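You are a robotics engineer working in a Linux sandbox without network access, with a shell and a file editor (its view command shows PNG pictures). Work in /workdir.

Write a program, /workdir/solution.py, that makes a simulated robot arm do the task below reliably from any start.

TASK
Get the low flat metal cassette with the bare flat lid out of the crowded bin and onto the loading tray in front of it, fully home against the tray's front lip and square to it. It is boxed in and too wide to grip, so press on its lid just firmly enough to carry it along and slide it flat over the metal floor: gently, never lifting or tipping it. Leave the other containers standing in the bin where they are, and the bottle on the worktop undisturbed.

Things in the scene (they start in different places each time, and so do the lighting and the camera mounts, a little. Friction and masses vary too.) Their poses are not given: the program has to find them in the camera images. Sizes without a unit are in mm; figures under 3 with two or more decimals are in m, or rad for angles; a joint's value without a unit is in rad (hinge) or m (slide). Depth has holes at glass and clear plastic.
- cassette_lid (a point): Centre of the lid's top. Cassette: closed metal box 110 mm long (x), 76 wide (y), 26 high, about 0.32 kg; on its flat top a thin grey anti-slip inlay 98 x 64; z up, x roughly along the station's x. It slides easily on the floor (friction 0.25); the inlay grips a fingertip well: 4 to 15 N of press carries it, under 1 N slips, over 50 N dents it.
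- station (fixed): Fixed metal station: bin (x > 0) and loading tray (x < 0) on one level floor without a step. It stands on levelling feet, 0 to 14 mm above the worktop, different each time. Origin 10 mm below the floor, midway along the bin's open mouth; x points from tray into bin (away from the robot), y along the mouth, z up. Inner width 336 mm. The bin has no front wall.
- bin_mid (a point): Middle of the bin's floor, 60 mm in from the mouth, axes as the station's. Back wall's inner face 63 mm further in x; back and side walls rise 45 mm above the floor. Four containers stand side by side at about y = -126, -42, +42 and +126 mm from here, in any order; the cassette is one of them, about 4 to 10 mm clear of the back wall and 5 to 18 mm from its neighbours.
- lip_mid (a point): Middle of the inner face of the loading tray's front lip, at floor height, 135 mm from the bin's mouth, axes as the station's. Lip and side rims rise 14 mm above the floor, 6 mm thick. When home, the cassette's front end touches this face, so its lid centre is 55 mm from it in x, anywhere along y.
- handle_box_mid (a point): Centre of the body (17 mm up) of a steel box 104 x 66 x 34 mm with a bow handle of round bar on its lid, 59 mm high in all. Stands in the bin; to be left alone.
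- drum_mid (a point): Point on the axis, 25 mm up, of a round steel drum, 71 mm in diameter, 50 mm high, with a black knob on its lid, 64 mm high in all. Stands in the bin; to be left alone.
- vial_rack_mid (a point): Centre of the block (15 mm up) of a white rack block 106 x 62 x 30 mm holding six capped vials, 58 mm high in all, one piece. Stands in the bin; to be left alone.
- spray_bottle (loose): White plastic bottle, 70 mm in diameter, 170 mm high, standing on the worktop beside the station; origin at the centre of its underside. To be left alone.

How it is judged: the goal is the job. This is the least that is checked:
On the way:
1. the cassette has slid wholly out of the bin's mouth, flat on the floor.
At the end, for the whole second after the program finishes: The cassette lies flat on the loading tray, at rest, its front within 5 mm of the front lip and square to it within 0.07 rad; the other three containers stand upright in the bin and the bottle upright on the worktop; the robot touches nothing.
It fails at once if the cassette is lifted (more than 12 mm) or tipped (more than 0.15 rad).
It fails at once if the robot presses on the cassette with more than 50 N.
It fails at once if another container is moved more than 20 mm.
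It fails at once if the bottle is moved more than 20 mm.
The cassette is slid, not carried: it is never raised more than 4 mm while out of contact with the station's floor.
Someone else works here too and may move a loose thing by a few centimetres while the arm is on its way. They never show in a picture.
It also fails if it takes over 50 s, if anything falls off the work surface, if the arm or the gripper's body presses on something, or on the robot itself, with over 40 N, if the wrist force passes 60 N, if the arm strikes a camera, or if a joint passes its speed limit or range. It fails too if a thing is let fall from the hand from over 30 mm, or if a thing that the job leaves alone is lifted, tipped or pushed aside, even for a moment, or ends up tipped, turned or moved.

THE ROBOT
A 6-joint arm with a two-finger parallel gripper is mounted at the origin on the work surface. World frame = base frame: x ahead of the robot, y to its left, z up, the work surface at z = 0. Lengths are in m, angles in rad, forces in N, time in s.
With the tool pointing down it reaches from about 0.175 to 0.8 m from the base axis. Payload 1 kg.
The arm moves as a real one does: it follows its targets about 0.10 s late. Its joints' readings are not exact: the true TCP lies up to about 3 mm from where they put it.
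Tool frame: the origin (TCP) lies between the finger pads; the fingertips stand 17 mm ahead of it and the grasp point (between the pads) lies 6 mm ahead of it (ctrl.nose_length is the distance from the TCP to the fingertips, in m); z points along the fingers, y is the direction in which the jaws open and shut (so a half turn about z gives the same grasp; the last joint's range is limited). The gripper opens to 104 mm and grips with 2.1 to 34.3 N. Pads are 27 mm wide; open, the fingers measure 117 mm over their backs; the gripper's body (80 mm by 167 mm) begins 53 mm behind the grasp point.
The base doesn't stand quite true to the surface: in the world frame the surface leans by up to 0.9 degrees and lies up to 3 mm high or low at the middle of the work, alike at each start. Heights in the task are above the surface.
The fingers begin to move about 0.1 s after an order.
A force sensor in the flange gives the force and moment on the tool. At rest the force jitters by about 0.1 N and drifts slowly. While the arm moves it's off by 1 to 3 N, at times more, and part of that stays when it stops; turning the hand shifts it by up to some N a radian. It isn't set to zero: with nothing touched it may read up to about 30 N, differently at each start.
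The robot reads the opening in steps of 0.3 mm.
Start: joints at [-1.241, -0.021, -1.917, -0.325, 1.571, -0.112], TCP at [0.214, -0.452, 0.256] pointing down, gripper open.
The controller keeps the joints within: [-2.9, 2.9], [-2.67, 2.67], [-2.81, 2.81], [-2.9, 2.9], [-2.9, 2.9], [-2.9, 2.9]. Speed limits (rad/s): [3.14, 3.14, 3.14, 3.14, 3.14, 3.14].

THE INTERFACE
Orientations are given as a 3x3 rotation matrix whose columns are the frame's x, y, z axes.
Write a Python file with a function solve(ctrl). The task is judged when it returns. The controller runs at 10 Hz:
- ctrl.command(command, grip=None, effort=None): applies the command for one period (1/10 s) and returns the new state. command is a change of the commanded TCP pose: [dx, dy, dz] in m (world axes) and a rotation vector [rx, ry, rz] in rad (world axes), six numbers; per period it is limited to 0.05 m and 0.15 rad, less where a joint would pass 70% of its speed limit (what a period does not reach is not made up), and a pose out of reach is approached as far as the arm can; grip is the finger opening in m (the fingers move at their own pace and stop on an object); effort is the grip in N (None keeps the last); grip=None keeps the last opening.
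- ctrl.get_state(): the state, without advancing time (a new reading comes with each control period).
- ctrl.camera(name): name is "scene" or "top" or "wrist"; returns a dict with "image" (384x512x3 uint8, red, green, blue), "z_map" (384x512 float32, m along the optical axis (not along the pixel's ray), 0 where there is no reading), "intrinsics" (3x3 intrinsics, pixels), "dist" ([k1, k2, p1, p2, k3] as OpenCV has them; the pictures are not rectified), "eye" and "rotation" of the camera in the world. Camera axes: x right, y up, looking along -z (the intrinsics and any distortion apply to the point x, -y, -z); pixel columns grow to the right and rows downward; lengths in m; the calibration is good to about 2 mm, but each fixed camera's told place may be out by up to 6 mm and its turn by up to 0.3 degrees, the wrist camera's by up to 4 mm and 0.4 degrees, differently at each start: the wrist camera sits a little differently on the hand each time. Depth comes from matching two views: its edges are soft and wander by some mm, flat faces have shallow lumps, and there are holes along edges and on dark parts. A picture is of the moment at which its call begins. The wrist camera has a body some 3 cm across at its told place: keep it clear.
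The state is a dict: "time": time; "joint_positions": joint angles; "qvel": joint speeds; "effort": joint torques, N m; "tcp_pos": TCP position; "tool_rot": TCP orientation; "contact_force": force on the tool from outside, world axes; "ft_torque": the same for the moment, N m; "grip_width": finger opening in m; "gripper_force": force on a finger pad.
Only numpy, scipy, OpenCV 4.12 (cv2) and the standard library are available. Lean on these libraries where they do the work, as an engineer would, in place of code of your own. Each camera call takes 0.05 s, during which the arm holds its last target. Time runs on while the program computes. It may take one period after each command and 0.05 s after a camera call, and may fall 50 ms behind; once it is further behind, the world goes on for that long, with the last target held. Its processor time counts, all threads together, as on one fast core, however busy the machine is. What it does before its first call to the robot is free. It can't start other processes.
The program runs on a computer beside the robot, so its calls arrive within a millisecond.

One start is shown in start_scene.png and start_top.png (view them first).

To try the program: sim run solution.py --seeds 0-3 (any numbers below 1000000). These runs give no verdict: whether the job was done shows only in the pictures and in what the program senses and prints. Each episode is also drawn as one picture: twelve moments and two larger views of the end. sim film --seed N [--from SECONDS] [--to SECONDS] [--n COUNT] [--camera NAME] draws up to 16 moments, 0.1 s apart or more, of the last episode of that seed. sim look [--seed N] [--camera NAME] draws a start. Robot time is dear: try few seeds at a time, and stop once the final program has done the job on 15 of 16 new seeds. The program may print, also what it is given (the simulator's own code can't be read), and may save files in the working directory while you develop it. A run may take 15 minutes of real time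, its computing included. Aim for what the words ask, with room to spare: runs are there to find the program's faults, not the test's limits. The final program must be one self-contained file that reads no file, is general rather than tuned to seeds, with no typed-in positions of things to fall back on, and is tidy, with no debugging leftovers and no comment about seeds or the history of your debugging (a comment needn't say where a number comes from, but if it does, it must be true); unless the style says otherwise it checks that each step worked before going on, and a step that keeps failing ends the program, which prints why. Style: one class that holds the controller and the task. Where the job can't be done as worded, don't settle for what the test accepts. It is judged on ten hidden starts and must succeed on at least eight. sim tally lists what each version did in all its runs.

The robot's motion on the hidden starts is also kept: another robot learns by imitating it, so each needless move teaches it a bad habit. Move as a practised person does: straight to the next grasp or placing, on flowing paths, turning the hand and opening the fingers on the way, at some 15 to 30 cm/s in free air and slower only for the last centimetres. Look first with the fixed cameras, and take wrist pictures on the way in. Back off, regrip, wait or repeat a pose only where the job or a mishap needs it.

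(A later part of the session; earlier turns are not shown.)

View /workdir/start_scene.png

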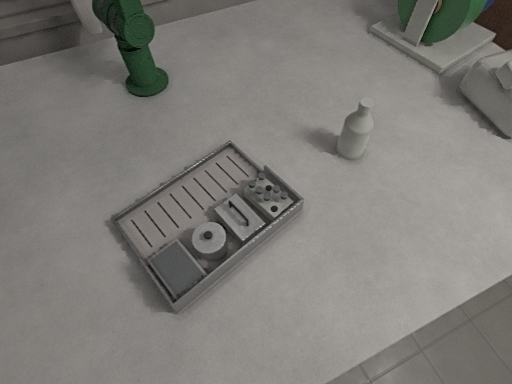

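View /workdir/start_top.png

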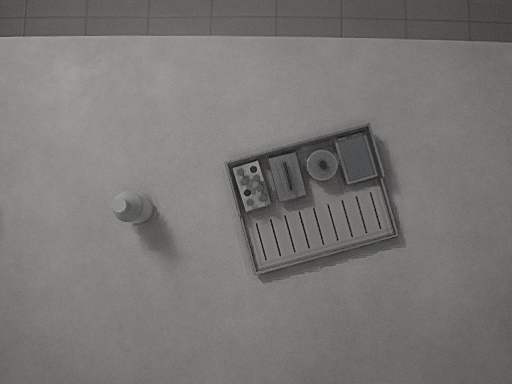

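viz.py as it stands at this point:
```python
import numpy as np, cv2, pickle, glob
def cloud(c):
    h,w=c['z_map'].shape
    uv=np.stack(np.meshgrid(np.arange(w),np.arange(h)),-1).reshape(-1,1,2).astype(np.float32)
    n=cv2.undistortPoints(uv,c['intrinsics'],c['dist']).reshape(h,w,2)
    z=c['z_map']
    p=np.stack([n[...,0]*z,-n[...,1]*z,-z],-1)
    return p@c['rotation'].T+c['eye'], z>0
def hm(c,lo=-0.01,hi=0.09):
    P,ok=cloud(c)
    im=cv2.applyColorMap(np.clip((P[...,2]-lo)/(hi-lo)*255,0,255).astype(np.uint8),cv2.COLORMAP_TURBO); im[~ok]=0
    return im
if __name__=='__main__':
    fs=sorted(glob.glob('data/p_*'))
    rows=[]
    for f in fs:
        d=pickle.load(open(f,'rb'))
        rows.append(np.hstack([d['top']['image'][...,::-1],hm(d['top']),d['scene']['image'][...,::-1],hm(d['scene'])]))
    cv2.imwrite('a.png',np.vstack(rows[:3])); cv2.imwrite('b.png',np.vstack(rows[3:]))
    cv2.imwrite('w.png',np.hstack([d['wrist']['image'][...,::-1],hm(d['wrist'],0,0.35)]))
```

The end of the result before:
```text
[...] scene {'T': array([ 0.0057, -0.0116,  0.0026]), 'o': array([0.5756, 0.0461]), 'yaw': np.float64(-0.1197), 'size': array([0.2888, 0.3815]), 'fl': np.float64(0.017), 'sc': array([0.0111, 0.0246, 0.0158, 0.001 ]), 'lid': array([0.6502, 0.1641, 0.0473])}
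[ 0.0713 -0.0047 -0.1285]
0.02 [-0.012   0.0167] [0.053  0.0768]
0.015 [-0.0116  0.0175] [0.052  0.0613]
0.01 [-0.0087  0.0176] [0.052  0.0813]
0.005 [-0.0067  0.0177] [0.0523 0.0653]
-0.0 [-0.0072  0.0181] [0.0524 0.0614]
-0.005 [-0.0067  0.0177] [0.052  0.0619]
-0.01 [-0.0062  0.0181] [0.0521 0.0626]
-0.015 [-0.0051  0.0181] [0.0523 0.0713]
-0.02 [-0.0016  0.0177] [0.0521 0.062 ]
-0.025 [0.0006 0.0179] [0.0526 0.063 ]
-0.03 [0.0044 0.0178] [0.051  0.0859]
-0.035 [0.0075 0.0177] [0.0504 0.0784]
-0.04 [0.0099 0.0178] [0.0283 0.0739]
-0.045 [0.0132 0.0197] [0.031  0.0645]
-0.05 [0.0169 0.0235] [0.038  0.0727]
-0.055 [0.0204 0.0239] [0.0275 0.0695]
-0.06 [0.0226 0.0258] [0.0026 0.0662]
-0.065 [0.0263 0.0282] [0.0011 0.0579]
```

```bash
cd /workdir; (sed -n '/^def cloud/,/^def hm/p' viz.py | head -n -1; sed -n '/^def plane/,/^if __name/p' t1.py | head -n -1) > body.txt
cat > probe2.py <<E
import numpy as np, cv2, pickle, time
from scipy import ndimage
from scipy.spatial.transform import Rotation as Rot
$(cat body.txt)
def solve(ctrl):
    np.set_printoptions(precision=4,suppress=True,linewidth=200)
    D=dict(top=ctrl.camera('top'),scene=ctrl.camera('scene'),w=[],log=[])
    a=coarse(D['top']); b=coarse(D['scene']); lid=(a['lid']+b['lid'])/2; yaw=a['yaw']; T=a['T']
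    n=np.r_[-T[:2],1]; n/=np.linalg.norm(n); ex=np.array([np.cos(yaw),np.sin(yaw),0]); ex-=n*(ex@n); ex/=np.linalg.norm(ex); ey=np.cross(n,ex)
    R=np.c_[-ey,-ex,-n]
    s=ctrl.get_state(); C=dict(p=s['tcp_pos'].copy(),R=s['tool_rot'].copy())
    def go(p,Rr,tag,g=None):
        s=ctrl.command(np.r_[p-C['p'],Rot.from_matrix(Rr@C['R'].T).as_rotvec()],grip=g)
        C['p']=p.copy();C['R']=Rr; D['log'].append((tag,p.copy(),Rr,s)); return s
    def pic(): D['w'].append((ctrl.camera('wrist'),ctrl.get_state()))
    p0=C['p'].copy();R0=C['R'];rv=Rot.from_matrix(R@R0.T).as_rotvec()
    p3=lid+n*0.037;p2=lid+n*0.2;p1=p0+(p2-p0)*.5
    N=32
    for i in range(1,N+1):
        t=i/N;u=t*t*(3-2*t)
        p=(1-u)**3*p0+3*u*(1-u)**2*p1+3*u*u*(1-u)*p2+u**3*p3
        s=go(p,Rot.from_rotvec(rv*min(1,u*1.4)).as_matrix()@R0,'go',0.05)
        if i in(18,21,24,27):pic()
    for i in range(5): s=go(C['p'],R,'hold')
    pic()
    f0=s['contact_force']
    for i in range(60):
        s=go(C['p']-n*0.0007,R,'down')
        if (s['contact_force']-f0)@n>6:break
    for i in range(5): s=go(C['p'],R,'hold')
    pic()
    for i in range(50):
        f=(s['contact_force']-f0)
        v=min(0.005,0.001*(i+1)) if i<27 else 0.0015
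        s=go(C['p']-ex*v+n*np.clip((f@n-8)*0.00003,-0.0003,0.0003),R,'slide')
        if i in (20,28): pic()
        if i>27 and f@ex>7:break
    for i in range(3): s=go(C['p'],R,'hold')
    pic()
    for i in range(8): s=go(C['p']+n*0.002*(i+1),R,'up')
    for i in range(3): s=go(C['p'],R,'hold')
    pic()
    F=np.c_[ex,ey,n]
    for tag,p,Rr,s in D['log']:
        print('%5.2f %5s'%(s['time'],tag),((p-lid)@F*1e3).round(1),((s['tcp_pos']-lid)@F*1e3).round(1),(Rot.from_matrix(s['tool_rot']@Rr.T).as_rotvec()@F*1e3).round(1),((s['contact_force']-f0)@F).round(1),(s['ft_torque']@F).round(2))
    print(s['joint_positions'])
    pickle.dump(D,open('data/q_%d.pkl'%(time.time()*1000%1e9),'wb'))
E
sim run probe2.py --seeds 1; ls pics
```

```text
seed 1: ran (15.36 s, 0.06 s of it while the program computed)
  peaks (forces smoothed over 0.04 s; joint_speed as a share of its limit): {'wrist_N': 8.28, 'joint_speed': 0.3}
  printed:
     0.20    go [-534.7 -365.6  219.4] [-537.  -367.1  219.9] [-0.7 -0.  -0.3] [ 0.2 -0.5 -0.5] [0.01 0.   0.02]
     0.30    go [-528.  -361.   219.2] [-535.7 -366.4  221.2] [-5.1  3.1 -1.5] [-0.  -0.5  0.2] [-0.02  0.01 -0.01]
     0.40    go [-517.1 -353.5  218.8] [-528.2 -361.8  221.4] [-6.5  3.2  0.9] [ 0.3 -0.8  0.7] [ 0. -0. -0.]
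     0.50    go [-502.5 -343.5  218.2] [-516.5 -354.4  221.2] [-7.2  2.7  3.3] [0.1 0.2 0.8] [-0.    0.03 -0.01]
     0.60    go [-484.3 -331.1  217.5] [-501.3 -344.2  220.6] [-7.2  2.7  5. ] [ 0.1 -0.4 -0.1] [0.02 0.01 0.  ]
     0.70    go [-462.9 -316.5  216.7] [-482.8 -331.7  220. ] [-7.2  2.8  6.1] [ 0.1 -0.7 -1.3] [ 0.02  0.01 -0.01]
     0.80    go [-438.8 -300.   215.6] [-461.2 -317.1  219.1] [-7.3  2.9  7.1] [-0.5 -1.1  0.1] [ 0.01 -0.    0.  ]
     0.90    go [-412.2 -281.8  214.3] [-436.9 -300.7  218.1] [-7.3  2.8  7.9] [-0.  -0.2  0.1] [-0.01  0.02  0.  ]
     1.00    go [-383.7 -262.3  212.8] [-410.2 -282.5  216.8] [-7.3  2.6  8.6] [-0.3 -1.2  1.4] [0.01 0.   0.  ]
     1.10    go [-353.6 -241.7  210.8] [-381.5 -263.1  215.2] [-7.3  2.5  9.3] [-1.4 -0.3 -0.2] [ 0.02  0.01 -0.01]
     1.20    go [-322.4 -220.4  208.4] [-351.5 -242.5  213.7] [-8.3  2.   9.9] [-0.2 -0.5 -0.5] [ 0.01 -0.   -0.01]
     1.30    go [-290.7 -198.7  205.4] [-320.8 -220.8  210.9] [-7.8  2.4 10.4] [-0.8 -0.4  1.8] [ 0.01  0.01 -0.01]
     1.40    go [-258.9 -177.   201.7] [-289.6 -198.8  207.1] [-6.5  3.5 10.7] [ 0.8 -0.4 -0.4] [ 0.03 -0.    0.  ]
     1.50    go [-227.5 -155.5  197.3] [-258.  -177.2  203.5] [-6.6  3.6 10.5] [-0.3 -0.7 -0.4] [ 0.02  0.   -0.01]
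     1.60    go [-197.  -134.7  192. ] [-226.8 -155.8  199.1] [-6.7  3.8  9.4] [-0.7  1.4 -1.4] [ 0.01 -0.   -0.01]
     1.70    go [-167.8 -114.7  185.7] [-196.4 -134.8  193.8] [-6.8  3.9  8.8] [-1.5 -0.9 -0.4] [ 0.02 -0.   -0.02]
     1.80    go [-140.5  -96.   178.4] [-167.2 -114.4  187.6] [-6.9  4.   9.8] [-1.   0.7  1.5] [ 0.04 -0.01 -0.01]
     1.90    go [-115.2  -78.8  170.1] [-139.6  -94.6  180.3] [-5.  3. 12.] [ 0.4 -0.2  1.3] [ 0.04 -0.01 -0.  ]
     2.05    go [-92.4 -63.1 160.8] [-112.4  -76.4  170.9] [-6.7  4.1 11.7] [-0.7 -0.   0.7] [0.03 0.01 0.01]
     2.15    go [-72.1 -49.3 150.6] [-92.6 -63.8 162.8] [-5.6  3.1  6.7] [ 0.1  0.9 -0.3] [0.02 0.   0.01]
     2.25    go [-54.7 -37.4 139.4] [-72.8 -49.8 152.5] [-5.9  3.7  6.1] [ 1.2 -0.3 -0.4] [ 0.03 -0.01  0.04]
     2.40    go [-40.  -27.3 127.6] [-53.3 -35.8 140. ] [-8.3  3.9  3.6] [-0.7 -0.9  1.7] [0.03 0.01 0.02]
     2.50    go [-28.  -19.2 115.3] [-40.8 -28.9 129.7] [-6.3  2.4 -1.7] [0.4 0.6 0.3] [ 0.08 -0.02  0.  ]
     2.60    go [-18.6 -12.7 102.8] [-29.2 -20.4 117.4] [-8.5  3.8 -2. ] [-0.7  0.2  0.3] [ 0.04 -0.01 -0.  ]
     2.75    go [-11.6  -7.9  90.3] [-18.3 -12.2 103.5] [-10.3   3.4   2.3] [-0.7 -1.3  1.4] [-0.03  0.01  0.01]
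     2.85    go [-6.6 -4.5 78.3] [-12.5 -11.1  92.8] [-9.6  2.4 -2.9] [ 0.  -0.7  0.6] [ 0.01 -0.   -0.  ]
     2.95    go [-3.4 -2.3 67.1] [-7.7 -7.7 80.6] [-7.6  2.6 -3.5] [-1.5 -0.5  0.4] [ 0.01  0.01 -0.01]
     3.10    go [-1.5 -1.  57.2] [-3.6 -4.4 68.1] [-8.2  2.2 -1.5] [-0.8 -0.3  0.6] [ 0.02 -0.01  0.01]
     3.20    go [-0.5 -0.3 48.8] [-1.8 -3.7 59.7] [-8.7  2.  -1.6] [ 0.3 -0.5 -0.4] [ 0.02  0.   -0.01]
     3.30    go [-0.1 -0.1 42.4] [-0.5 -3.4 52. ] [-10.2   1.8  -1.5] [-0.9 -0.4  0. ] [ 0.03  0.01 -0.01]
     3.40    go [-0.  -0.  38.4] [ 0.3 -3.1 46.2] [-10.7   1.   -1.1] [-0.4 -0.7  0.7] [ 0.    0.01 -0.01]
     3.50    go [-0. -0. 37.] [ 0.1 -2.7 42. ] [-9.9  1.8 -0.8] [-0.2 -0.1 -0.3] [0.01 0.02 0.02]
     3.60  hold [-0. -0. 37.] [-0.  -2.5 40.3] [-9.5  1.9 -0.7] [ 0.1 -0.3 -0.5] [ 0.01 -0.01 -0.01]
     3.70  hold [-0. -0. 37.] [-0.  -2.4 40.1] [-9.3  1.7 -0.6] [-0.  -0.5 -0.1] [0.03 0.   0.  ]
     3.80  hold [-0. -0. 37.] [-0.1 -2.3 40. ] [-9.   1.9 -0.5] [ 0.2 -0.3 -0.1] [ 0.03 -0.01  0.02]
     3.90  hold [-0. -0. 37.] [-0.2 -2.2 39.9] [-8.9  2.1 -0.5] [-0.3 -0.   0.1] [ 0.03 -0.01  0.01]
     4.00  hold [-0. -0. 37.] [-0.2 -2.2 39.9] [-8.8  2.2 -0.5] [0. 0. 0.] [ 0.04 -0.01  0.01]
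     4.15  down [ 0.  -0.  36.3] [-0.3 -2.2 39.6] [-8.7  2.3 -0.5] [ 0.  -0.3  0.1] [ 0.03 -0.01  0.01]
     4.25  down [ 0.  -0.  35.6] [-0.3 -2.2 38.9] [-8.6  2.5 -0.5] [-0.4 -0.5 -0.2] [0.02 0.   0.01]
     4.35  down [ 0.  -0.  34.9] [-0.4 -2.1 38.2] [-8.5  2.6 -0.5] [-0.6  0.1  0.4] [ 0.01 -0.01  0.01]
     4.45  down [ 0.  -0.  34.2] [-0.4 -2.1 37.5] [-8.5  2.6 -0.5] [-0.8 -0.4  0. ] [ 0.04  0.02 -0.  ]
     4.55  down [ 0.  -0.  33.5] [-0.3 -2.1 36.8] [-8.5  2.6 -0.5] [-0.3 -0.3  0.1] [ 0.02 -0.    0.01]
     4.65  down [ 0.  -0.  32.8] [-0.3 -2.1 36.1] [-8.5  2.6 -0.5] [-0.5 -0.9  0.4] [0.01 0.   0.01]
     4.75  down [ 0.  -0.  32.1] [-0.3 -2.1 35.4] [-8.5  2.6 -0.5] [-0.2 -0.1  0.3] [ 0.02  0.01 -0.02]
     4.85  down [ 0.  -0.  31.4] [-0.3 -2.1 34.7] [-8.5  2.6 -0.5] [-0.  -0.4  0.4] [0.01 0.   0.01]
     4.95  down [ 0.  -0.  30.7] [-0.3 -2.1 34. ] [-8.5  2.6 -0.5] [-0.5 -0.8  0.4] [ 0.02 -0.01 -0.  ]
     5.05  down [ 0. -0. 30.] [-0.3 -2.1 33.3] [-8.5  2.6 -0.4] [-0.6 -0.4  0.5] [0.02 0.   0.01]
     5.15  down [ 0.  -0.  29.3] [-0.3 -2.1 32.6] [-8.5  2.6 -0.4] [-0.3 -0.4  0.9] [ 0.01 -0.    0.01]
     5.25  down [ 0.  -0.  28.6] [-0.3 -2.1 31.9] [-8.5  2.6 -0.4] [-0.5 -0.2  0.2] [ 0.03 -0.    0.  ]
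     5.35  down [ 0.  -0.  27.9] [-0.3 -2.1 31.2] [-8.5  2.6 -0.3] [-0.4 -0.4  0.4] [ 0.01 -0.01 -0.  ]
     5.45  down [ 0.  -0.  27.2] [-0.3 -2.1 30.5] [-8.5  2.6 -0.3] [-0.6 -0.6  0.5] [ 0.01  0.   -0.02]
     5.55  down [ 0.  -0.  26.5] [-0.3 -2.1 29.8] [-8.5  2.6 -0.3] [-0.3 -0.5  0.7] [ 0.01  0.01 -0.02]
     5.65  down [ 0.  -0.  25.8] [-0.3 -2.1 29.1] [-8.5  2.6 -0.3] [-0.6 -0.3  0.2] [0.01 0.   0.  ]
     5.75  down [ 0.  -0.  25.1] [-0.3 -2.1 28.4] [-8.5  2.6 -0.3] [-0.3 -0.   0.4] [ 0.02 -0.01 -0.  ]
     5.85  down [ 0.  -0.  24.4] [-0.3 -2.1 27.7] [-8.5  2.6 -0.3] [-0.6 -0.4  0.5] [0.02 0.01 0.01]
     5.95  down [ 0.  -0.  23.7] [-0.3 -2.1 27. ] [-8.5  2.6 -0.3] [-0.9 -0.1  0.2] [ 0.02 -0.01 -0.02]
     6.05  down [ 0. -0. 23.] [-0.3 -2.1 26.3] [-8.5  2.6 -0.3] [-0.5 -0.3  0.6] [0.02 0.   0.01]
     6.15  down [ 0.  -0.  22.3] [-0.3 -2.1 25.6] [-8.5  2.6 -0.3] [-0.6 -0.2  0.4] [0.03 0.01 0.01]
     6.25  down [ 0.  -0.  21.6] [-0.3 -2.1 24.9] [-8.5  2.6 -0.2] [-0.7  0.   0.6] [ 0.02  0.01 -0.01]
     6.35  down [ 0.  -0.  20.9] [-0.3 -2.1 24.2] [-8.5  2.6 -0.2] [-1.  -0.4 -0.1] [ 0.01 -0.01 -0.02]
     6.45  down [ 0.  -0.  20.2] [-0.3 -2.1 23.5] [-8.5  2.6 -0.3] [-0.7 -0.3  0.2] [ 0.02 -0.01  0.01]
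     6.55  down [ 0.  -0.  19.5] [-0.3 -2.1 22.8] [-8.5  2.6 -0.2] [-0.3 -0.1  0.4] [ 0.02  0.02 -0.  ]
     6.65  down [ 0.  -0.  18.8] [-0.3 -2.1 22.3] [-8.6  2.3 -0.3] [-1.7  0.2  2.2] [ 0.12  0.29 -0.  ]
     6.75  down [ 0.  -0.  18.1] [ 0.1 -2.2 22.3] [-9.1  0.7 -0.6] [-1.8  0.3  4.2] [ 0.13  0.42 -0.  ]
     6.85  down [ 0.  -0.  17.4] [ 0.4 -2.3 22.3] [-9.7 -0.9 -0.5] [-2.4  0.6  6.6] [ 0.17  0.6  -0.01]
     6.95  hold [ 0.  -0.  17.4] [ 0.7 -2.4 22.3] [-10.1  -2.   -0.6] [-2.5  0.6  7.3] [ 0.16  0.63 -0.01]
     7.05  hold [ 0.  -0.  17.4] [ 0.7 -2.4 22.3] [-10.1  -2.2  -0.6] [-2.5  0.2  7.2] [ 0.17  0.64 -0.01]
     7.15  hold [ 0.  -0.  17.4] [ 0.7 -2.4 22.3] [-10.1  -2.2  -0.5] [-2.5  0.3  7.6] [ 0.19  0.64 -0.01]
     7.25  hold [ 0.  -0.  17.4] [ 0.7 -2.4 22.3] [-10.1  -2.2  -0.6] [-2.8  0.5  7.5] [ 0.18  0.66 -0.01]
     7.35  hold [ 0.  -0.  17.4] [ 0.7 -2.4 22.3] [-10.1  -2.2  -0.6] [-2.7  0.2  7.3] [ 0.18  0.66 -0.02]
     7.50 slide [-1.  -0.  17.4] [ 0.7 -2.4 22.3] [-10.2  -2.5  -0.4] [-2.2  0.5  7.1] [0.12 0.56 0.01]
     7.60 slide [-3.  -0.  17.4] [ 0.6 -2.4 22.4] [-10.7  -4.7   0.1] [ 0.6 -0.2  6.5] [0.03 0.05 0.01]
     7.70 slide [-6.  -0.  17.3] [-0.6 -2.  22.5] [-9.  -6.8  5.2] [ 2.  -1.2  5.9] [-0.05 -0.23  0.02]
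     7.80 slide [-10.   -0.   17.2] [-3.4 -1.7 22.5] [-7.5 -7.6  5.4] [ 1.6 -0.7  6.8] [-0.02 -0.24  0.02]
     7.90 slide [-15.   -0.   17.2] [-7.3 -1.3 22.5] [-7.6 -7.8  6.1] [ 1.9 -0.8  5.9] [ 0.01 -0.24  0.03]
     8.00 slide [-20.   -0.   17.1] [-12.   -0.8  22.5] [-7.7 -7.9  7.1] [ 2.  -0.5  6.6] [-0.   -0.22  0.03]
     8.10 slide [-25.   -0.   17.1] [-16.8  -0.2  22.5] [-7.8 -8.   8.1] [ 1.6 -0.5  6.5] [-0.02 -0.23  0.01]
     8.20 slide [-30.   -0.   17.1] [-21.6   0.4  22.5] [-7.8 -8.1  9.1] [2.4 0.  5.7] [ 0.   -0.23  0.02]
     8.30 slide [-35.  -0.  17.] [-26.5   0.9  22.5] [-7.5 -8.5  9.8] [ 1.7 -0.2  6.8] [ 0.03 -0.24  0.01]
     8.40 slide [-40.  -0.  17.] [-31.4   0.9  22.5] [-7.4 -8.7  9.9] [ 2.4 -0.5  6.6] [ 0.06 -0.24  0.02]
     8.50 slide [-45.   -0.   16.9] [-36.3   0.9  22.5] [-7.5 -8.8 10. ] [ 2.5 -0.5  6.4] [ 0.04 -0.24  0.02]
     8.60 slide [-50.   -0.   16.9] [-41.3   0.8  22.5] [-7.5 -9.  10. ] [1.9 0.5 6.1] [ 0.05 -0.24  0.01]
     8.70 slide [-55.   -0.   16.8] [-46.2   0.8  22.5] [-7.6 -9.2 10. ] [ 1.9 -0.4  6.3] [ 0.04 -0.25  0.01]
     8.80 slide [-60.   -0.   16.8] [-51.2   0.7  22.5] [-7.6 -9.4 10. ] [ 2.1 -0.4  6.4] [ 0.05 -0.24  0.03]
     8.90 slide [-65.    0.   16.7] [-56.1   0.7  22.5] [-7.7 -9.6 10. ] [ 1.7 -0.5  6.6] [ 0.04 -0.25  0.01]
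     9.00 slide [-70.    0.   16.7] [-61.    0.6  22.5] [-7.8 -9.7 10. ] [ 2.1 -0.6  6.7] [ 0.04 -0.24  0.01]
     9.10 slide [-75.    0.   16.6] [-66.    0.6  22.6] [-7.9 -9.9 10. ] [ 2.  -0.8  6.8] [ 0.04 -0.24  0.01]
     9.20 slide [-80.    0.   16.6] [-70.9   0.5  22.6] [ -7.9 -10.1  10. ] [ 2.6 -0.3  7.5] [ 0.04 -0.22  0.03]
     9.30 slide [-85.    0.   16.6] [-75.9   0.5  22.6] [ -8.  -10.2  10. ] [2.7 0.2 7.2] [ 0.05 -0.23  0.03]
     9.40 slide [-90.    0.   16.6] [-80.8   0.4  22.6] [ -8.1 -10.3  10. ] [ 2.  -0.2  6.6] [ 0.04 -0.25  0.01]
     9.50 slide [-95.    0.   16.5] [-85.8   0.4  22.6] [ -8.1 -10.5  10. ] [ 2.4 -0.4  7. ] [ 0.04 -0.24  0.03]
     9.65 slide [-100.     0.    16.5] [-91.3   0.3  22.6] [ -8.2 -10.7  10. ] [ 2.6 -0.8  7.4] [ 0.03 -0.24  0.02]
     9.75 slide [-105.     0.    16.5] [-95.8   0.3  22.6] [ -8.3 -10.8  10.1] [ 2.2 -0.3  8.2] [ 0.03 -0.25  0.  ]
     9.85 slide [-110.     0.    16.5] [-100.7    0.2   22.6] [ -8.3 -10.9  10.1] [ 2.  -0.5  7.8] [ 0.04 -0.24  0.03]
     9.95 slide [-115.     0.    16.5] [-105.7    0.2   22.6] [ -8.4 -10.9  10.1] [ 2.  -0.5  7.1] [ 0.04 -0.25  0.02]
    10.05 slide [-120.     0.    16.4] [-110.6    0.1   22.6] [ -8.4 -11.   10.1] [ 3.2 -0.3  8.3] [ 0.03 -0.25  0.04]
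    10.15 slide [-125.     0.    16.4] [-115.6    0.1   22.6] [ -8.5 -11.1  10.1] [ 2.6 -0.6  8.4] [ 0.05 -0.24  0.03]
    10.25 slide [-126.5    0.    16.5] [-119.8    0.    22.6] [ -8.6 -11.   10. ] [ 2.3 -0.6  7.9] [ 0.05 -0.22  0.01]
    10.35 slide [-128.     0.    16.5] [-121.8   -0.    22.6] [ -8.6 -11.1  10. ] [ 2.2 -0.8  7.9] [ 0.03 -0.25  0.02]
    10.50 slide [-129.5    0.    16.5] [-123.5   -0.    22.6] [ -8.6 -11.1  10. ] [ 2.7 -0.4  7.9] [ 0.05 -0.27  0.03]
    10.60 slide [-131.     0.    16.5] [-124.9   -0.    22.6] [ -8.6 -11.2  10.1] [ 3.  -0.6  7.6] [ 0.05 -0.24  0.02]
    10.70 slide [-132.5    0.    16.4] [-126.3   -0.    22.6] [ -8.6 -11.2  10.1] [ 2.4 -0.5  8. ] [ 0.06 -0.25  0.01]
    10.80 slide [-134.     0.    16.4] [-127.8   -0.    22.6] [ -8.6 -11.3  10.1] [ 2.3 -0.3  7.8] [ 0.05 -0.24  0.04]
    10.90 slide [-135.5    0.    16.4] [-129.3   -0.1   22.6] [ -8.7 -11.3  10.1] [ 2.9 -0.4  8.2] [ 0.03 -0.25  0.02]
    11.00 slide [-137.     0.    16.4] [-130.8   -0.1   22.6] [ -8.7 -11.3  10.1] [ 2.5 -0.8  7.7] [ 0.05 -0.26  0.02]
    11.10 slide [-138.5    0.    16.4] [-132.3   -0.1   22.6] [ -8.7 -11.3  10.1] [ 2.5 -0.3  7.9] [ 0.07 -0.25  0.02]
    11.20 slide [-140.     0.    16.4] [-133.8   -0.1   22.6] [ -8.7 -11.4  10.1] [ 2.6 -0.5  8. ] [ 0.04 -0.26  0.03]
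    11.30 slide [-141.5    0.    16.4] [-135.3   -0.1   22.6] [ -8.7 -11.4  10.1] [ 2.2 -0.4  7.6] [ 0.06 -0.27  0.03]
    11.40 slide [-143.     0.    16.4] [-136.7   -0.1   22.6] [ -8.7 -11.4  10.1] [ 2.7 -0.6  7.8] [ 0.05 -0.26  0.02]
    11.50 slide [-144.5    0.    16.4] [-138.2   -0.2   22.6] [ -8.8 -11.5  10.1] [ 2.5 -0.7  7.8] [ 0.03 -0.26  0.02]
    11.60 slide [-146.     0.    16.4] [-139.7   -0.2   22.6] [ -8.8 -11.5  10.1] [ 2.4 -0.2  7.9] [ 0.06 -0.25  0.02]
    11.70 slide [-147.5    0.    16.4] [-141.2   -0.2   22.6] [ -8.8 -11.5  10.1] [ 2.1 -0.7  7.6] [ 0.04 -0.27  0.03]
    11.80 slide [-149.     0.    16.4] [-142.3   -0.1   22.7] [ -7.8 -12.8   7.4] [ 4.7 -0.9  5.3] [-0.03 -0.78  0.01]
    11.90 slide [-150.5    0.    16.3] [-143.7   -0.    22.7] [ -7.7 -13.2   5.2] [ 4.8 -0.7  5.9] [-0.04 -0.79  0.01]
    12.00 slide [-152.     0.    16.2] [-145.     0.    22.7] [ -7.6 -13.8   5.3] [ 5.2 -1.6  5.2] [ 0.   -0.81  0.02]
    12.10 slide [-153.5    0.    16.2] [-146.4    0.1   22.7] [ -7.5 -14.5   5.3] [ 5.3 -0.6  5.2] [ 0.   -0.81  0.02]
    12.20 slide [-155.     0.    16.1] [-147.7    0.1   22.8] [ -7.6 -15.1   5.4] [ 5.2 -0.3  5.5] [ 0.03 -0.83  0.01]
    12.30 slide [-156.5    0.    16. ] [-149.1    0.1   22.8] [ -7.7 -15.8   5.4] [ 5.2 -0.2  6.2] [ 0.04 -0.82  0.  ]
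    12.40 slide [-158.     0.    15.9] [-150.5    0.1   22.8] [ -7.8 -16.3   5.5] [ 4.9 -0.9  6.1] [ 0.04 -0.82  0.  ]
    12.50 slide [-159.5    0.    15.9] [-151.9    0.1   22.8] [ -7.9 -16.7   5.5] [ 4.9 -0.1  6.3] [ 0.05 -0.81  0.01]
    12.60  hold [-159.5    0.    15.9] [-153.     0.    22.8] [ -7.9 -16.9   5.5] [ 5.  -0.2  6.4] [ 0.04 -0.84 -0.01]
    12.70  hold [-159.5    0.    15.9] [-153.2    0.    22.8] [ -7.9 -16.9   5.4] [ 5.1 -0.1  6.4] [ 0.04 -0.85  0.  ]
    12.80  hold [-159.5    0.    15.9] [-153.2    0.    22.8] [ -7.9 -16.9   5.5] [ 5.3 -0.1  6.4] [ 0.03 -0.84 -0.01]
    12.95    up [-159.5    0.    17.9] [-153.9    0.1   22.7] [ -7.5 -13.7   5.6] [ 4.9 -0.5  6.6] [-0.05 -0.78  0.01]
    13.05    up [-159.5    0.    21.9] [-156.6    0.3   22.5] [-6.4 -4.5  4.8] [ 1.7 -0.2  3. ] [ 0.03 -0.33 -0.  ]
    13.15    up [-159.5    0.    27.9] [-160.8   -0.    23.2] [-5.6  7.9  2.7] [-0.6  0.  -0.1] [ 0.03  0.02 -0.  ]
    13.25    up [-159.5    0.    35.9] [-162.3   -2.2   28.9] [-7.   9.7 -1.9] [ 0.7  0.3 -0. ] [0.04 0.   0.  ]
    13.35    up [-159.5    0.    45.9] [-162.    -2.3   37.5] [-5.6  7.8 -2.6] [ 0.2 -0.7 -0.4] [ 0.01 -0.01  0.02]
    13.45    up [-159.5    0.    57.9] [-161.7   -2.8   48.1] [-6.9  6.8 -2.8] [-0.9 -1.1  0.1] [0.04 0.   0.02]
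    13.55    up [-159.5    0.    71.9] [-161.7   -3.    60.3] [-7.7  7.1 -2.8] [-0.3 -0.1  0. ] [ 0.05 -0.    0.01]
    13.65    up [-159.5    0.    87.9] [-161.7   -3.2   74.3] [-8.6  7.5 -2.8] [ 0.4 -0.8 -0.8] [ 0.02 -0.    0.  ]
    13.75  hold [-159.5    0.    87.9] [-160.6   -3.6   87.5] [-10.1   2.7  -2.6] [ 0.4 -0.8  1.1] [ 0.03 -0.    0.01]
    13.85  hold [-159.5    0.    87.9] [-161.1   -3.4   89.4] [-9.2  4.9 -2.7] [-0.1 -0.4 -0.8] [ 0.   -0.    0.02]
    13.95  hold [-159.5    0.    87.9] [-161.    -2.9   89.5] [-8.3  5.4 -2.2] [-0.5 -0.3 -0.5] [ 0.02 -0.    0.01]
    [-0.1078  0.1363 -2.1824 -0.7532  1.557   1.1919]
seed 1 drawn, picture: /workdir/pics/film_7_1.png
1 run
film_7_1.png
```

View /workdir/pics/film_7_1.png

```bash
cd /workdir; python3 -c "
from viz import *
D=pickle.load(open(sorted(glob.glob('data/q_*'))[-1],'rb'))
t=[np.hstack([c['image'][...,::-1],hm(c,0.01,0.08)]) for c,s in D['w']]
cv2.imwrite('w.png',np.vstack([np.hstack(t[i:i+2]) for i in range(0,len(t)-1,2)]))"
```

View /workdir/w.png

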